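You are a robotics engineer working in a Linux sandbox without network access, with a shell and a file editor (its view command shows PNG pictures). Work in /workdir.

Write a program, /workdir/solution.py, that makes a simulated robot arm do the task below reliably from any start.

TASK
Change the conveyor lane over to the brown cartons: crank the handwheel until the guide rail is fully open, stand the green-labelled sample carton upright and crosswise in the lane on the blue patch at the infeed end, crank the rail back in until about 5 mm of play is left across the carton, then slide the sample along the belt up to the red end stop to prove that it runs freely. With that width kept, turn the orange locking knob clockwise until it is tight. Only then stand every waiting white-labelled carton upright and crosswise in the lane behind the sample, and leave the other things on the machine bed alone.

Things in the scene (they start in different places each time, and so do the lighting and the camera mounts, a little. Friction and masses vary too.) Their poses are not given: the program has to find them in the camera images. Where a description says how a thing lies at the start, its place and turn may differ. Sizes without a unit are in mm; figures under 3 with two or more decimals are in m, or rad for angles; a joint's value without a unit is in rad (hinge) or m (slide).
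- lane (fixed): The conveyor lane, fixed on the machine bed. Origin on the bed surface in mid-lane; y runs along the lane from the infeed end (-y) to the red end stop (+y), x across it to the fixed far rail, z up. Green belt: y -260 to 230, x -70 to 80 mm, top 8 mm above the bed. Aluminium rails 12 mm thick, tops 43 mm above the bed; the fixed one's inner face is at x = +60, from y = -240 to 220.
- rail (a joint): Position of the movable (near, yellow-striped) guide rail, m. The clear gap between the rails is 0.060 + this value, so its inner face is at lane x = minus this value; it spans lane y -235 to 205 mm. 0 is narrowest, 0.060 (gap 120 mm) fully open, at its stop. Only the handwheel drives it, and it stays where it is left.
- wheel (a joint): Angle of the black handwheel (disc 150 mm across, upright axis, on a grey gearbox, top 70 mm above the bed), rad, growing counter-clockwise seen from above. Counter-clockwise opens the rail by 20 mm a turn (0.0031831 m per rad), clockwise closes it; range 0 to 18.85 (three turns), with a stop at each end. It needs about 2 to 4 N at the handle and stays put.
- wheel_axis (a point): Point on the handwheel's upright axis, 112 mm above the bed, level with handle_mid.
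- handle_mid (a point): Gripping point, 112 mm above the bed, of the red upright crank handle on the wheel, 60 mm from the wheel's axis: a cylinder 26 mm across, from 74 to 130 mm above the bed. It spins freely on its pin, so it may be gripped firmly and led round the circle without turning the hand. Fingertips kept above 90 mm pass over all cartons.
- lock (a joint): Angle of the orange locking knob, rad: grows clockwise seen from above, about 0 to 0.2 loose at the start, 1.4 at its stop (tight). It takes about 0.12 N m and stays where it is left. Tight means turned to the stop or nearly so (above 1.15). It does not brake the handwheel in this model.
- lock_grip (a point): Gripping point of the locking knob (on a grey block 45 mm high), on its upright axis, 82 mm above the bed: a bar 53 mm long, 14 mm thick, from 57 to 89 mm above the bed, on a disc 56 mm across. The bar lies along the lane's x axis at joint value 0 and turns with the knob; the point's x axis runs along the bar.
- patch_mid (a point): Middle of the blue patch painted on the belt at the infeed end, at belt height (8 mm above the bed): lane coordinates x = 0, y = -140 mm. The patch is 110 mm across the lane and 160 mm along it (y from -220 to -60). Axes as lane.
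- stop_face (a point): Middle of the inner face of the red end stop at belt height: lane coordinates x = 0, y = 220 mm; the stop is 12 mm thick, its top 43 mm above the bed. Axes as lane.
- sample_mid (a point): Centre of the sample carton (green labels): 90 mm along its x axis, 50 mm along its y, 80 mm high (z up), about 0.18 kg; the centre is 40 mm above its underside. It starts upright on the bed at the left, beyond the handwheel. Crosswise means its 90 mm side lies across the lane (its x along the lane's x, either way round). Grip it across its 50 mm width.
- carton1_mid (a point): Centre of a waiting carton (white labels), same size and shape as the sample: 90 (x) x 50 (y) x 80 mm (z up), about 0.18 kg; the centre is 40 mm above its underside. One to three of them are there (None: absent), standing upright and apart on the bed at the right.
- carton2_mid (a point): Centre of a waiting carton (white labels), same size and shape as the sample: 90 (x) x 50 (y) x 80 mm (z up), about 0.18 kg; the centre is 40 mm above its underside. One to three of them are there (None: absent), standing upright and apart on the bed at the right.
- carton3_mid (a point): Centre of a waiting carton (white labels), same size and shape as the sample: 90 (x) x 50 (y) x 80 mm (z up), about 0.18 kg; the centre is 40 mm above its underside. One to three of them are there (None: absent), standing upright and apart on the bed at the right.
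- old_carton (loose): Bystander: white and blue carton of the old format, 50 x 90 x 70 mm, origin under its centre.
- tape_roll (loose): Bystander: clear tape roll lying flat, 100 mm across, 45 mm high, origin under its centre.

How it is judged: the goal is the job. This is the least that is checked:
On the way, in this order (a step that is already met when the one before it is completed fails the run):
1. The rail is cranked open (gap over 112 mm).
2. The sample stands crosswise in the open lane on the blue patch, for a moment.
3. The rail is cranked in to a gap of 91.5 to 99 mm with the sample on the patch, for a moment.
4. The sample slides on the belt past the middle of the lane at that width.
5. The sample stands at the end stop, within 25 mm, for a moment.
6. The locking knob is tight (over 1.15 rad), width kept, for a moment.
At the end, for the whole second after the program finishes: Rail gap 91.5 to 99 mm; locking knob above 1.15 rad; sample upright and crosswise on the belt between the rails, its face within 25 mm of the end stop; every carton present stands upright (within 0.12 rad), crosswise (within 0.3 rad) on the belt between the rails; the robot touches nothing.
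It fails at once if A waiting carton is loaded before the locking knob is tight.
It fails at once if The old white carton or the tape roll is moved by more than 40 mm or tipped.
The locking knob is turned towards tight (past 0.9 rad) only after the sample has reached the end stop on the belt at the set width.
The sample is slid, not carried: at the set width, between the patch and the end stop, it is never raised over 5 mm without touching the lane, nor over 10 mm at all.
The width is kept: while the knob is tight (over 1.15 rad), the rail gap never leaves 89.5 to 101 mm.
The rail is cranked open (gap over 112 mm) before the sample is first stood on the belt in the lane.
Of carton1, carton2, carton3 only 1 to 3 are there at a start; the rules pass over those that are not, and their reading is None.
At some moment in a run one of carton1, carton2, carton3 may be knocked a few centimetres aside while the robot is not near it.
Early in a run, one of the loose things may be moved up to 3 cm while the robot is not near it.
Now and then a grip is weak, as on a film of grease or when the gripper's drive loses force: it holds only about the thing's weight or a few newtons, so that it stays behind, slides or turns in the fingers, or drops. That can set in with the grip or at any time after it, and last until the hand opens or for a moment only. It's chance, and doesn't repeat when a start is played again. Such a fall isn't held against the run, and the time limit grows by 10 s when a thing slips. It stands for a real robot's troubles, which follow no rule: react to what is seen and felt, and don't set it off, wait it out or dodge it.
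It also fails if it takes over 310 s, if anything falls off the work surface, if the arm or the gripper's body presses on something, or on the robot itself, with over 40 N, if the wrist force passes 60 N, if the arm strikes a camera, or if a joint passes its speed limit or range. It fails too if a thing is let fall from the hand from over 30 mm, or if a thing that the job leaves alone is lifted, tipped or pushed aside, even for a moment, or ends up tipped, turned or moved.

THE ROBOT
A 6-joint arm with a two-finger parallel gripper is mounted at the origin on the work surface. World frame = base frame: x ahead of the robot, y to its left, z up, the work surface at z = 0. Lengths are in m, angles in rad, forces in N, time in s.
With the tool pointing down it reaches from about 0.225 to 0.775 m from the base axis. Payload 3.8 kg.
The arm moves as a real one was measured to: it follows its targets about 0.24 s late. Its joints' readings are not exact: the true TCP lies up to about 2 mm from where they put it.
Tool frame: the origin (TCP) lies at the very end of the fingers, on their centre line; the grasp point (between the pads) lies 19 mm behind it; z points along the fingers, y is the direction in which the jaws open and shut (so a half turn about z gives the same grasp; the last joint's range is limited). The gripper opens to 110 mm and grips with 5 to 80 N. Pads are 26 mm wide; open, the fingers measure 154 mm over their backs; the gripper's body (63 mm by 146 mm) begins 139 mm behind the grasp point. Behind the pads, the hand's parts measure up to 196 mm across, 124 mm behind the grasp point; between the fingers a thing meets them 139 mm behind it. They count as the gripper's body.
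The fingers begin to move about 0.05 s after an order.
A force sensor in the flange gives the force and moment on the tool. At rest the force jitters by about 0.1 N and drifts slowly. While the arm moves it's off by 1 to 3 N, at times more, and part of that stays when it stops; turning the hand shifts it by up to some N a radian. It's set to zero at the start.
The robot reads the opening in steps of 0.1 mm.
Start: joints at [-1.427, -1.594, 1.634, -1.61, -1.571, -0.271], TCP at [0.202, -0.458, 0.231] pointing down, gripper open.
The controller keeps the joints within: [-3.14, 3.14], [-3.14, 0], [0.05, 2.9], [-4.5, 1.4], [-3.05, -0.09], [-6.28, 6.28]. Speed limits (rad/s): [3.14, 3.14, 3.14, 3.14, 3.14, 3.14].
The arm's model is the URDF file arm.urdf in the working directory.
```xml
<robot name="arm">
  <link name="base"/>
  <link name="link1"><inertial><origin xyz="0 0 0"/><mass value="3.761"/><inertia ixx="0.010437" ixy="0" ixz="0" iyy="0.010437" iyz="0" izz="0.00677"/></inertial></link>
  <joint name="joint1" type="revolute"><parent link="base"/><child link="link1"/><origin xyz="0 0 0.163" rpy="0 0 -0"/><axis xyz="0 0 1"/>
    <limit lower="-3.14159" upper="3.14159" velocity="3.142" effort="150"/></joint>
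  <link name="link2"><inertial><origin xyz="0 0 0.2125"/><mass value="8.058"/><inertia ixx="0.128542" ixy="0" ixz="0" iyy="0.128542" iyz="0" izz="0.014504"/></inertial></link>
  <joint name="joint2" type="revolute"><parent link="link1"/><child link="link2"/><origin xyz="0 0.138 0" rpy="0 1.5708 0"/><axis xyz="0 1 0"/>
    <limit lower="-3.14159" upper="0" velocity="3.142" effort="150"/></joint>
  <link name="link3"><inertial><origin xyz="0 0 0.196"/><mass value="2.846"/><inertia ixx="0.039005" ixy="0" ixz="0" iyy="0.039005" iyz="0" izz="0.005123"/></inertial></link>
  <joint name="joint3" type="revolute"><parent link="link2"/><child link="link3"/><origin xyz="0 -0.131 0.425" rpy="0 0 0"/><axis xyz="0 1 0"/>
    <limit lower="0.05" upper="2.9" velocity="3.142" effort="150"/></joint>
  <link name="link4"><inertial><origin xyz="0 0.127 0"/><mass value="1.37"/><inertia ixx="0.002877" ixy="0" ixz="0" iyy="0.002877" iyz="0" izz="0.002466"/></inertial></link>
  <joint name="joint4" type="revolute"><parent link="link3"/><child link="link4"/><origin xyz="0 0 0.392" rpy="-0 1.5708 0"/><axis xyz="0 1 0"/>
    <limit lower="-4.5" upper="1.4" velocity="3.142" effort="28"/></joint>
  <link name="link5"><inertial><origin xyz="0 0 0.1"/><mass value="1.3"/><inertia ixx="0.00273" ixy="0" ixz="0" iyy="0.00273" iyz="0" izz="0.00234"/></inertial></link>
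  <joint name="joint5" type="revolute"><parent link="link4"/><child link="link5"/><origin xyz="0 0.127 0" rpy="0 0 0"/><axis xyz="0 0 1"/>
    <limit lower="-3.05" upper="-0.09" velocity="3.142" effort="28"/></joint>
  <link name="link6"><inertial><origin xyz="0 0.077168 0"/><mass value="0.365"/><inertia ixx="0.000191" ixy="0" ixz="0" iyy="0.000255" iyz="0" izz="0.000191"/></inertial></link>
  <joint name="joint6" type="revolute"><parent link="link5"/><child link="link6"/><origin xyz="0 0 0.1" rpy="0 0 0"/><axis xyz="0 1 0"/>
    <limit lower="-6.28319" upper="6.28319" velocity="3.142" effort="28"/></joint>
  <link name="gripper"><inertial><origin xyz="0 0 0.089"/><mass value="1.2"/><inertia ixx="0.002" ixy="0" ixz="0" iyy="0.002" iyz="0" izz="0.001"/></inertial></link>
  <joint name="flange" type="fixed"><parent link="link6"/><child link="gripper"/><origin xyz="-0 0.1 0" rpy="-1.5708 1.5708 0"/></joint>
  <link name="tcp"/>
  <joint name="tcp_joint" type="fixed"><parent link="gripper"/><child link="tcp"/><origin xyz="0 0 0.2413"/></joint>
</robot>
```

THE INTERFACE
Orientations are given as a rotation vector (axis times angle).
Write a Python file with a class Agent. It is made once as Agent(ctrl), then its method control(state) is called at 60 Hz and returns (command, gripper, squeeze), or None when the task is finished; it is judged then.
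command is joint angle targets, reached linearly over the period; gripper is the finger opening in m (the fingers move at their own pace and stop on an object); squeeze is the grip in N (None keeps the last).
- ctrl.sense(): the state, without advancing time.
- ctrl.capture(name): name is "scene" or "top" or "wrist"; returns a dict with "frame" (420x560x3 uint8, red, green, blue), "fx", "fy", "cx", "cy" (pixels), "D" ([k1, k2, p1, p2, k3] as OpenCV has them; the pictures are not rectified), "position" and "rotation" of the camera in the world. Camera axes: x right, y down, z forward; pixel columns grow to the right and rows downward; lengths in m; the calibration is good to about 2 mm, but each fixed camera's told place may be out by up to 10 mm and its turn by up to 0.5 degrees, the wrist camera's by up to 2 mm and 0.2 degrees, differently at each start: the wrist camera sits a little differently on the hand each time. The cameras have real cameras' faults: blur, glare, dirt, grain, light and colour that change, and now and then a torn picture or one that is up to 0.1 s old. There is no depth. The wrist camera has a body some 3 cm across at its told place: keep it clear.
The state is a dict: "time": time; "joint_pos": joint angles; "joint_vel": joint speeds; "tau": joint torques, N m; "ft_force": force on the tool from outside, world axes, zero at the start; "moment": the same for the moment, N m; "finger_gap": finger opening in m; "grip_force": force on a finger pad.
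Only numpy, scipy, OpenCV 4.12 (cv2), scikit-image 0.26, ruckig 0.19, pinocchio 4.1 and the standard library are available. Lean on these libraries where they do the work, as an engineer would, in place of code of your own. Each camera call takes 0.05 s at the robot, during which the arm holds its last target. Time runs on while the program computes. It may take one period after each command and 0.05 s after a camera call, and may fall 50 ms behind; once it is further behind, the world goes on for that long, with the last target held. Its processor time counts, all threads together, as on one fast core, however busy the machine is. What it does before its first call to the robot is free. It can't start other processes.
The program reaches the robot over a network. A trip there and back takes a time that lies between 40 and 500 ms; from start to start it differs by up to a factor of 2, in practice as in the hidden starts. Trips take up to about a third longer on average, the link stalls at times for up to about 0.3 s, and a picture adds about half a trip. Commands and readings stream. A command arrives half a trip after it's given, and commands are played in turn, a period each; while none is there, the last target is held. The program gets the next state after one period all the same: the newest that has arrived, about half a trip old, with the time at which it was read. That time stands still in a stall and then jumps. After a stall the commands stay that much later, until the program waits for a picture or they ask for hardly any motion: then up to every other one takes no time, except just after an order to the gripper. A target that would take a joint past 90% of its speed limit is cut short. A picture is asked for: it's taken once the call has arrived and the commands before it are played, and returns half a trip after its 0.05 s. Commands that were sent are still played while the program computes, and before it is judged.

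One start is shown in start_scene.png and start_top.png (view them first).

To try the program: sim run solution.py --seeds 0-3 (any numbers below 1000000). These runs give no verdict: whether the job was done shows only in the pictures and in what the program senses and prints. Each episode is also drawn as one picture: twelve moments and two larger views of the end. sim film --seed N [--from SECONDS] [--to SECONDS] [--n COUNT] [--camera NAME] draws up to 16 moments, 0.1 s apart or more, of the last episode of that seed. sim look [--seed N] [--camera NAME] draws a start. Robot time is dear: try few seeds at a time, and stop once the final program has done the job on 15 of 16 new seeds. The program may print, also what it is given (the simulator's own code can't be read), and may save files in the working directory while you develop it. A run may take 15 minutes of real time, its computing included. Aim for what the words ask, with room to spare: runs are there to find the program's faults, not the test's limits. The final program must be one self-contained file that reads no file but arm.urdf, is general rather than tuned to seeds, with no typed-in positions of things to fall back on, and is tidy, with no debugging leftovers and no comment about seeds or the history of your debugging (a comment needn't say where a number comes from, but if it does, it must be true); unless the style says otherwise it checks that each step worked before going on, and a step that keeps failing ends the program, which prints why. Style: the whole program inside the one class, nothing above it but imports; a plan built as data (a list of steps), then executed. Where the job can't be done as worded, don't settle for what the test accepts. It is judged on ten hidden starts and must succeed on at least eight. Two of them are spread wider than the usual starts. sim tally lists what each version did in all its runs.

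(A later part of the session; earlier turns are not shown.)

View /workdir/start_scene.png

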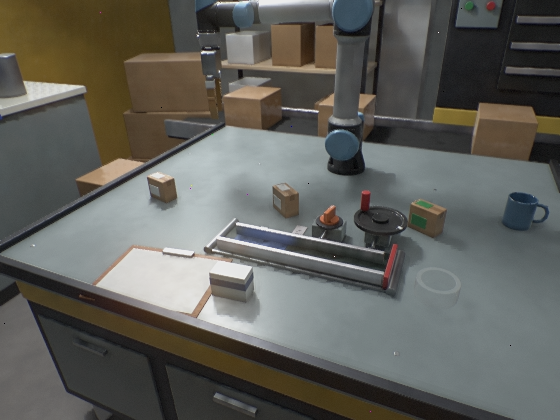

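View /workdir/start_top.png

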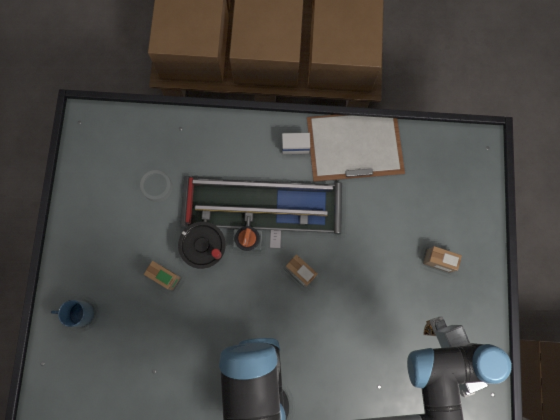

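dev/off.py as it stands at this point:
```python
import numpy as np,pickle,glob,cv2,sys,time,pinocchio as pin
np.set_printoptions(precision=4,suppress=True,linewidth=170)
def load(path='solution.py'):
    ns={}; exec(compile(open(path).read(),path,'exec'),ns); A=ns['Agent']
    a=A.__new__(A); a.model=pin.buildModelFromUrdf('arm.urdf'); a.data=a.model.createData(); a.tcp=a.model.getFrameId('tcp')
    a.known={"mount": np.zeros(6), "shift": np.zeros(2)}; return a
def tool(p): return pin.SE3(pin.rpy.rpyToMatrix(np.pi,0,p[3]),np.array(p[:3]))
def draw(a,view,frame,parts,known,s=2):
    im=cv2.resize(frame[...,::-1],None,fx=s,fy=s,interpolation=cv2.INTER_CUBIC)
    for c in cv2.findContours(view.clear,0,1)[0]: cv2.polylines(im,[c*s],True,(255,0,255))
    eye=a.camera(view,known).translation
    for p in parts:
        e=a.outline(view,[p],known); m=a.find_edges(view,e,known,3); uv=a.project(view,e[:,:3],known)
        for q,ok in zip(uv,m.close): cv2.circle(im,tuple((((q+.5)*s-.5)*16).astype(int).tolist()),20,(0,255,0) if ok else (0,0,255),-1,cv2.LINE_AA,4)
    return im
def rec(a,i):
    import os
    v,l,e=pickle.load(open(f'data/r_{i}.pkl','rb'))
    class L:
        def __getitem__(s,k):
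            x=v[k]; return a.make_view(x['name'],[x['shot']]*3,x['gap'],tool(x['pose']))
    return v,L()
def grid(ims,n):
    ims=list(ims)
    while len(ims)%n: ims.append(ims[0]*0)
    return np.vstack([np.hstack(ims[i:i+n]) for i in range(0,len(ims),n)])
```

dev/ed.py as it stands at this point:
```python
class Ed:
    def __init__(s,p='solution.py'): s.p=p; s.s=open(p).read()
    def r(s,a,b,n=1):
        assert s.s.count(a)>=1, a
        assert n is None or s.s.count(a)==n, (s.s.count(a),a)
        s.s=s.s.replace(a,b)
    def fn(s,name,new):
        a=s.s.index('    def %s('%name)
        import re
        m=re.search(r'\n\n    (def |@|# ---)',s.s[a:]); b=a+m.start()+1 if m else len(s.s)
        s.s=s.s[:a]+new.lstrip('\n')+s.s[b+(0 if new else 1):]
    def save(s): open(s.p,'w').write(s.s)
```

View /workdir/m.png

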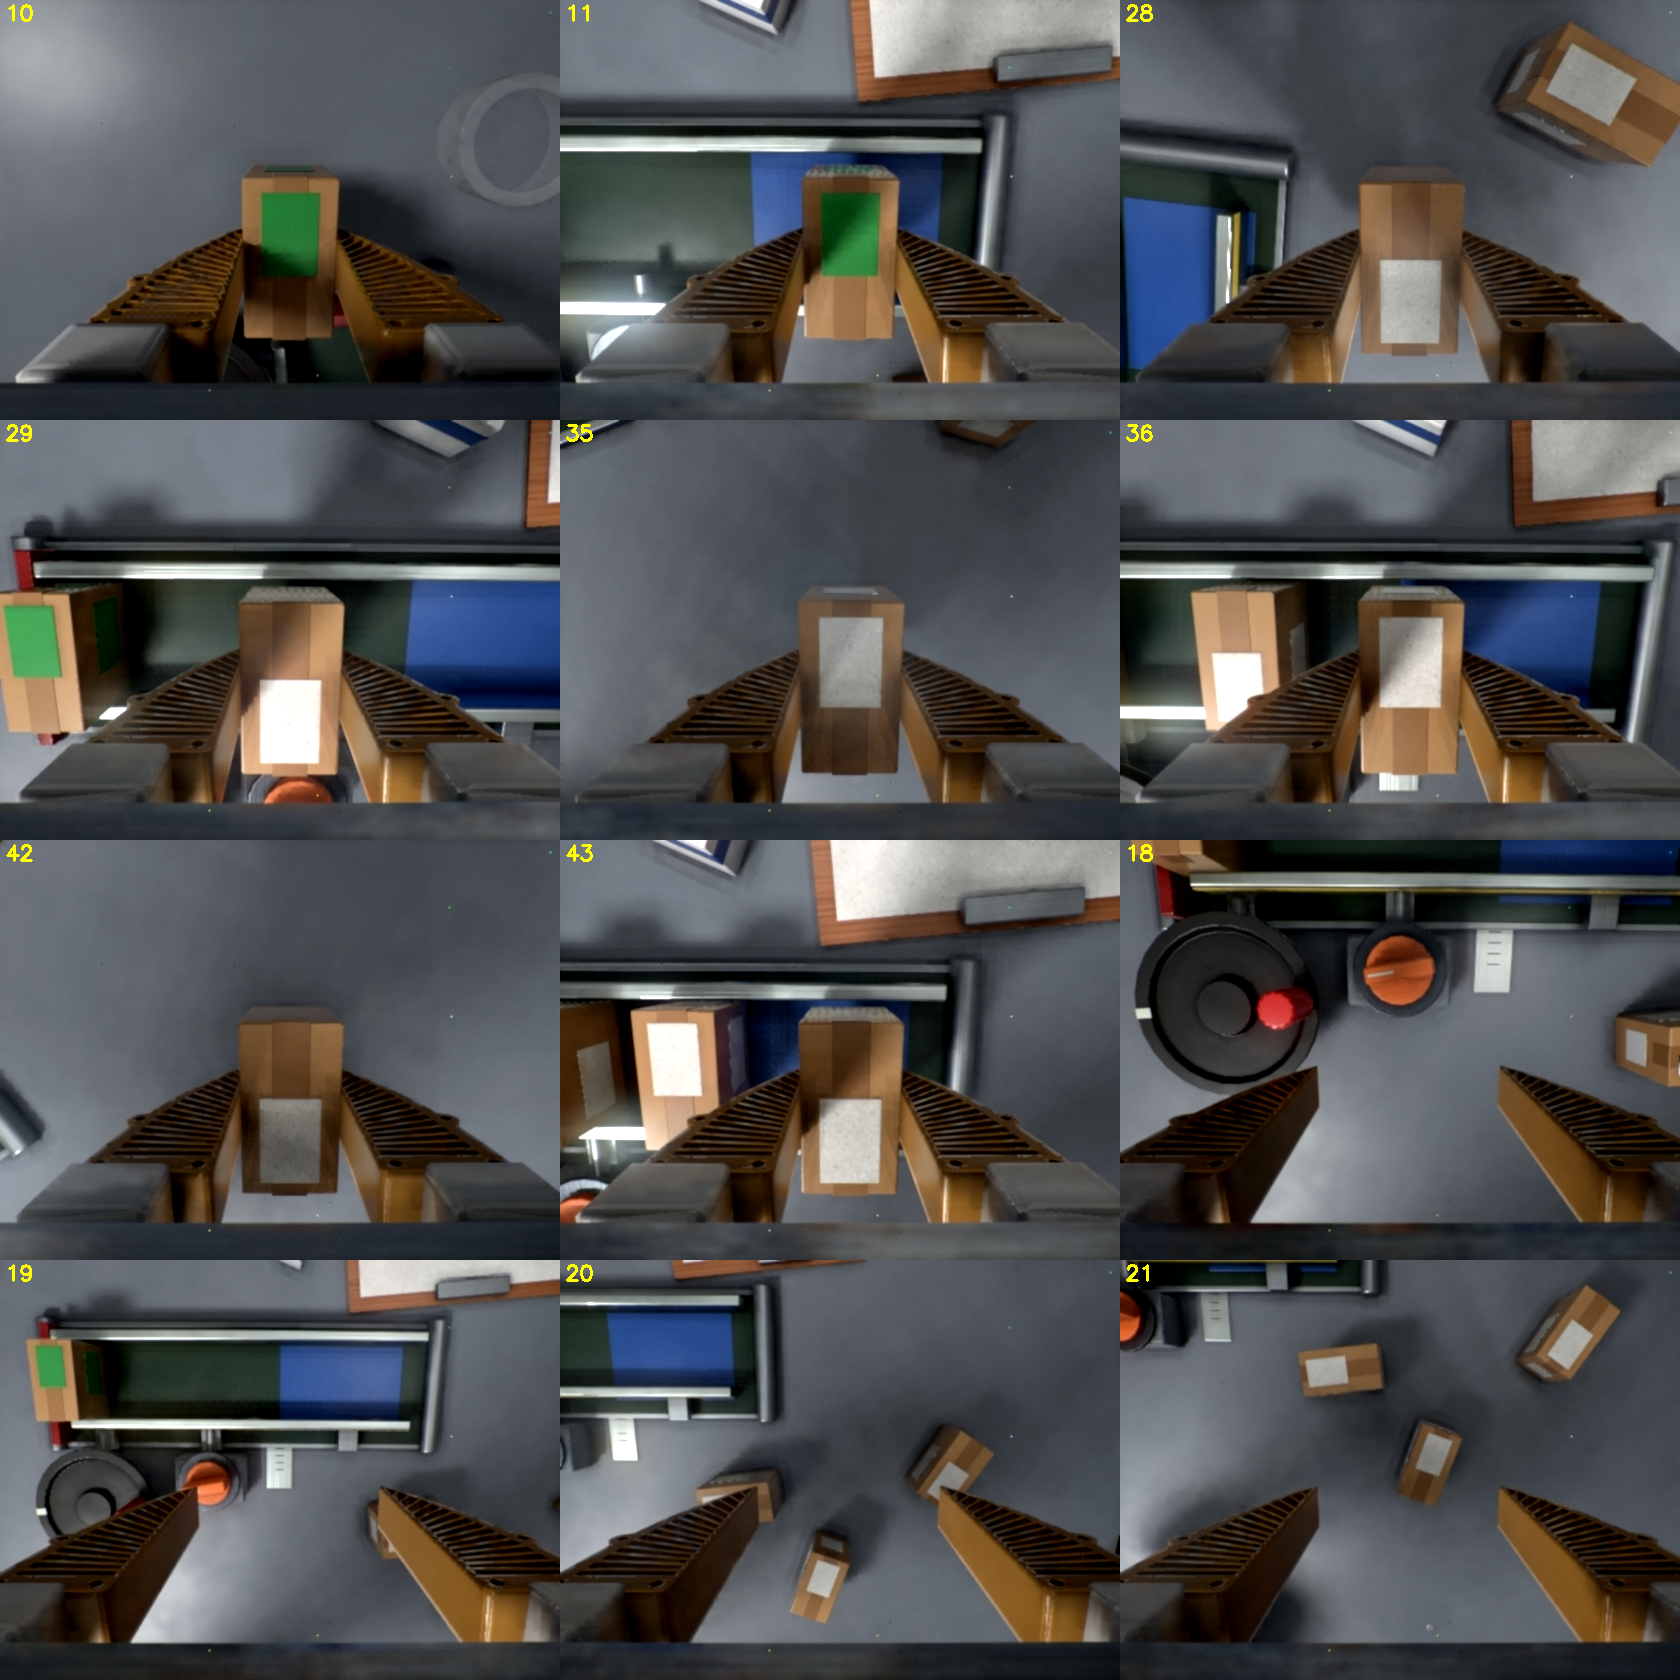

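```bash
cd /workdir; cat > dev/t4.py <<'E'
from off import *
import re
a=load(); v,V=rec(a,'214673433'); e=pickle.load(open('data/r_214673433.pkl','rb'))[2]
for i in (9,12,15,16,27,34,41,47):
    a.known=dict(v[i]['known']); view=V[i]
    g=a.search_cartons(view,view.told.translation[:2],.03,.002)[0]; c,q=a.fit_carton(view,g); best=[]
    def lab(k,eye):
        x0,x1,y0,y1=k['lab']; o=a.rectangle(-.0225,.0225,-.015,.015,.003); o[:,0]=x0+(o[:,0]+.0225)/.045*(x1-x0); o[:,1]=y0+(o[:,1]+.015)/.03*(y1-y0); o[:,2:]*=-1
        z=a.support(c)+.08; return a.silhouette(a.BROWN,a.upright(*k['carton']),o,z,z,eye)
    for s in (0,np.pi):
        k,q=a.fit([view],[lab,a.carton_edges],dict(lab=.005,carton=(.001,.001,.01)),dict(lab=np.array([-.005,.038,-.015,.015]),carton=c+[0,0,s],base=np.array([a.support(c)]))); best.append((q,k['lab']*1e3,k['glow'][2]*1e3))
    print(i,max(best,key=lambda b:b[0]))
E
python dev/t4.py
```

```text
9 (np.float64(0.9830508474576272), array([ -6.8312,  37.1961, -14.683 ,  14.307 ]), np.float64(-0.2550050179401451))
12 (np.float64(1.0), array([ -7.0671,  37.4697, -14.7861,  14.7637]), np.float64(-0.0042869214004870974))
15 (np.float64(0.9491525423728814), array([ -7.3472,  37.5015, -14.8518,  14.8587]), np.float64(0.046454093057393495))
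16 (np.float64(0.9830508474576272), array([ -7.296 ,  37.4558, -14.8893,  14.7755]), np.float64(0.04433409039301568))
27 (np.float64(0.9915254237288136), array([ -7.6807,  37.9409, -15.3998,  14.9916]), np.float64(-0.2092277415536311))
34 (np.float64(1.0), array([ -8.1475,  37.6911, -15.4129,  15.1014]), np.float64(-0.1376604260634791))
41 (np.float64(0.9830508474576272), array([ -7.3201,  38.0859, -15.1278,  15.223 ]), np.float64(-0.3626913682014883))
47 (np.float64(0.9830508474576272), array([ -7.2722,  37.4924, -14.9891,  14.7667]), np.float64(0.04961156274110754))
```

```bash
cd /workdir; cat > dev/e2.py <<'E'
from ed import *
e=Ed()
e.fn('carton_edges','''
    def carton_edges(self, known, eye):
        """A carton's outline and its top label, which lies towards its +x end."""
        half = self.HEIGHT / 2
        frame = self.upright(*known["carton"]) * pin.SE3(
            pin.rpy.rpyToMatrix(0.0, known["pitch"][0], 0.0), np.r_[0, 0, known["base"] + half])
        return np.vstack([self.silhouette(self.BROWN, frame, self.carton_outline, -half, half, eye),
                          self.silhouette(self.BROWN, frame, self.label_outline, half, half, eye)])
''')
e.r('''        self.script =''','''        self.carton_outline = self.rectangle(-0.045, 0.045, -0.025, 0.025, 0.004)
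        self.label_outline = self.rectangle(-0.0075, 0.0375, -0.015, 0.015, 0.005) * [1, 1, -1, -1]
        self.script =''')
e.fn('fit_carton','''
    def fit_carton(self, views, guess):
        """The pose of an upright carton, its x axis towards the label's end, and the fit's quality."""
        base = self.support(guess)
        ends = [self.read(views[-1], self.BROWN, self.to_world(guess, [(x * end, y) for x in (0.018, 0.03)
                                                                       for y in (-0.01, 0, 0.01)]),
                          base + self.HEIGHT).mean() for end in (1, -1)]
        guess = guess + [0, 0, np.pi * (ends[0] > ends[1])]
        fitted, quality = self.fit(
            views, [self.carton_edges], {"carton": (0.01, 0.01, 0.2), "base": 0.001},
            {"carton": guess, "base": np.array([base]), "pitch": np.zeros(1)}, reaches=(9, 5, 3, 2))
        return fitted["carton"], quality
''')
e.fn('see_carried','''
    def see_carried(self, view):
        """How the carton has moved in the fingers: (shift of its underside along the hand's x,
        slide downwards, pitch). All zero if the picture does not show it clearly."""
        hand, (offset, hang, turn) = self.pose[[0, 1, 3]], self.grip
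        expected = np.r_[self.to_world(hand, [offset, 0.0]), hand[2] + turn]
        best, moved = 0.45, np.zeros(3)
        for slide, pitch in itertools.product((0, 0.01, 0.02, 0.03), (0, 0.15, -0.15, 0.4, -0.4)):
            fitted, quality = self.fit(
                [view], [self.carton_edges],
                {"carton": (0.004, 0.004, 0.01), "base": 0.005, "pitch": 0.06},
                {"carton": expected, "base": self.pose[2:3] - hang - slide, "pitch": np.array([pitch])},
                reaches=(7, 4, 2))
            if quality > best:
                lean = fitted["pitch"][0]
                underside = self.to_world(fitted["carton"], [-np.sin(lean) * self.HEIGHT / 2, 0.0])
                best, moved = quality + 0.05, np.r_[self.to_frame(hand, underside)[0] - offset,
                                                    self.pose[2] - hang - fitted["base"], lean]
            if best > 0.75:
                break
        return moved
''')
e.save()
o=Ed('dev/off.py'); o.r('''np.zeros(2)}; return a''','''np.zeros(2)}
    a.carton_outline=a.rectangle(-0.045, 0.045, -0.025, 0.025, 0.004); a.label_outline=a.rectangle(-0.0075, 0.0375, -0.015, 0.015, 0.005) * [1, 1, -1, -1]
    return a'''); o.save()
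E
python dev/e2.py; cat > dev/t5.py <<'E'
from off import *
a=load(); v,V=rec(a,'214673433'); ims=[]
f0=a.fit; R=[]
def f(*x,**k):
    r=f0(*x,**k); R.append(r); return r
a.fit=f
for i,turn in ((10,np.pi),(11,np.pi),(28,0),(29,0),(35,np.pi),(36,np.pi),(42,0),(43,0)):
    a.known=dict(v[i]['known']); view=V[i]; a.pose=v[i]['pose']; a.grip=(*v[i]['hang'],turn); R.clear(); t=time.time()
    m=a.see_carried(view); k,q=max(R,key=lambda r:r[1]); print(i,m*1e3,q,len(R),time.time()-t,k['glow'][2]*1e3)
    ims.append(draw(a,view,v[i]['shot']['frame'],[a.carton_edges],k)[240:760,380:780])
    if i in (11,29,36,43):
        k,q=a.fit([view],[a.rails_edges],{'lane':(.002,.002,.003)},reaches=(5,3,2)); print('   lane',q,(a.to_frame(k['lane'],a.pose[:2])-a.in_lane(a.pose))*1e3,k['glow'][6]*1e3)
cv2.imwrite('m.png',grid(ims,4))
E
python dev/t5.py
```

View /workdir/m.png

```text
10 [ -1.5504   1.5046 -18.7168] 0.8870967741935484 1 0.05590176582336426 -0.04134771277310069
11 [ 0.1896  2.5116 -1.9733] 0.9310344827586207 1 0.06009793281555176 -0.05307349765604887
   lane 0.821917808219178 [-0.558  -0.3254] -0.7457003751055431
28 [-0.4387  1.3959  7.5191] 0.9166666666666666 1 0.04861712455749512 -0.26911183087466223
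29 [-0.027   2.4877 17.6849] 0.8833333333333333 1 0.05329442024230957 -0.0694423083255162
   lane 0.8024691358024691 [-0.9224 -0.2631] -0.8499988401906969
35 [-1.2552  1.1245 -6.9337] 0.9636363636363636 1 0.057720184326171875 -0.29185858732186326
36 [-1.0001  0.5835 -5.2289] 0.9814814814814815 1 0.047777652740478516 -0.24026872260376855
   lane 0.7727272727272727 [-0.7072 -0.4737] -0.9089721968137221
42 [-0.6942  1.4898  8.0519] 0.9491525423728814 1 0.047779083251953125 -0.4987558183080587
43 [-0.4054  0.8302  2.2938] 0.9310344827586207 1 0.05788612365722656 -0.34075174927246854
   lane 0.7164179104477612 [-0.7172 -0.4628] -0.7183211301996875
```

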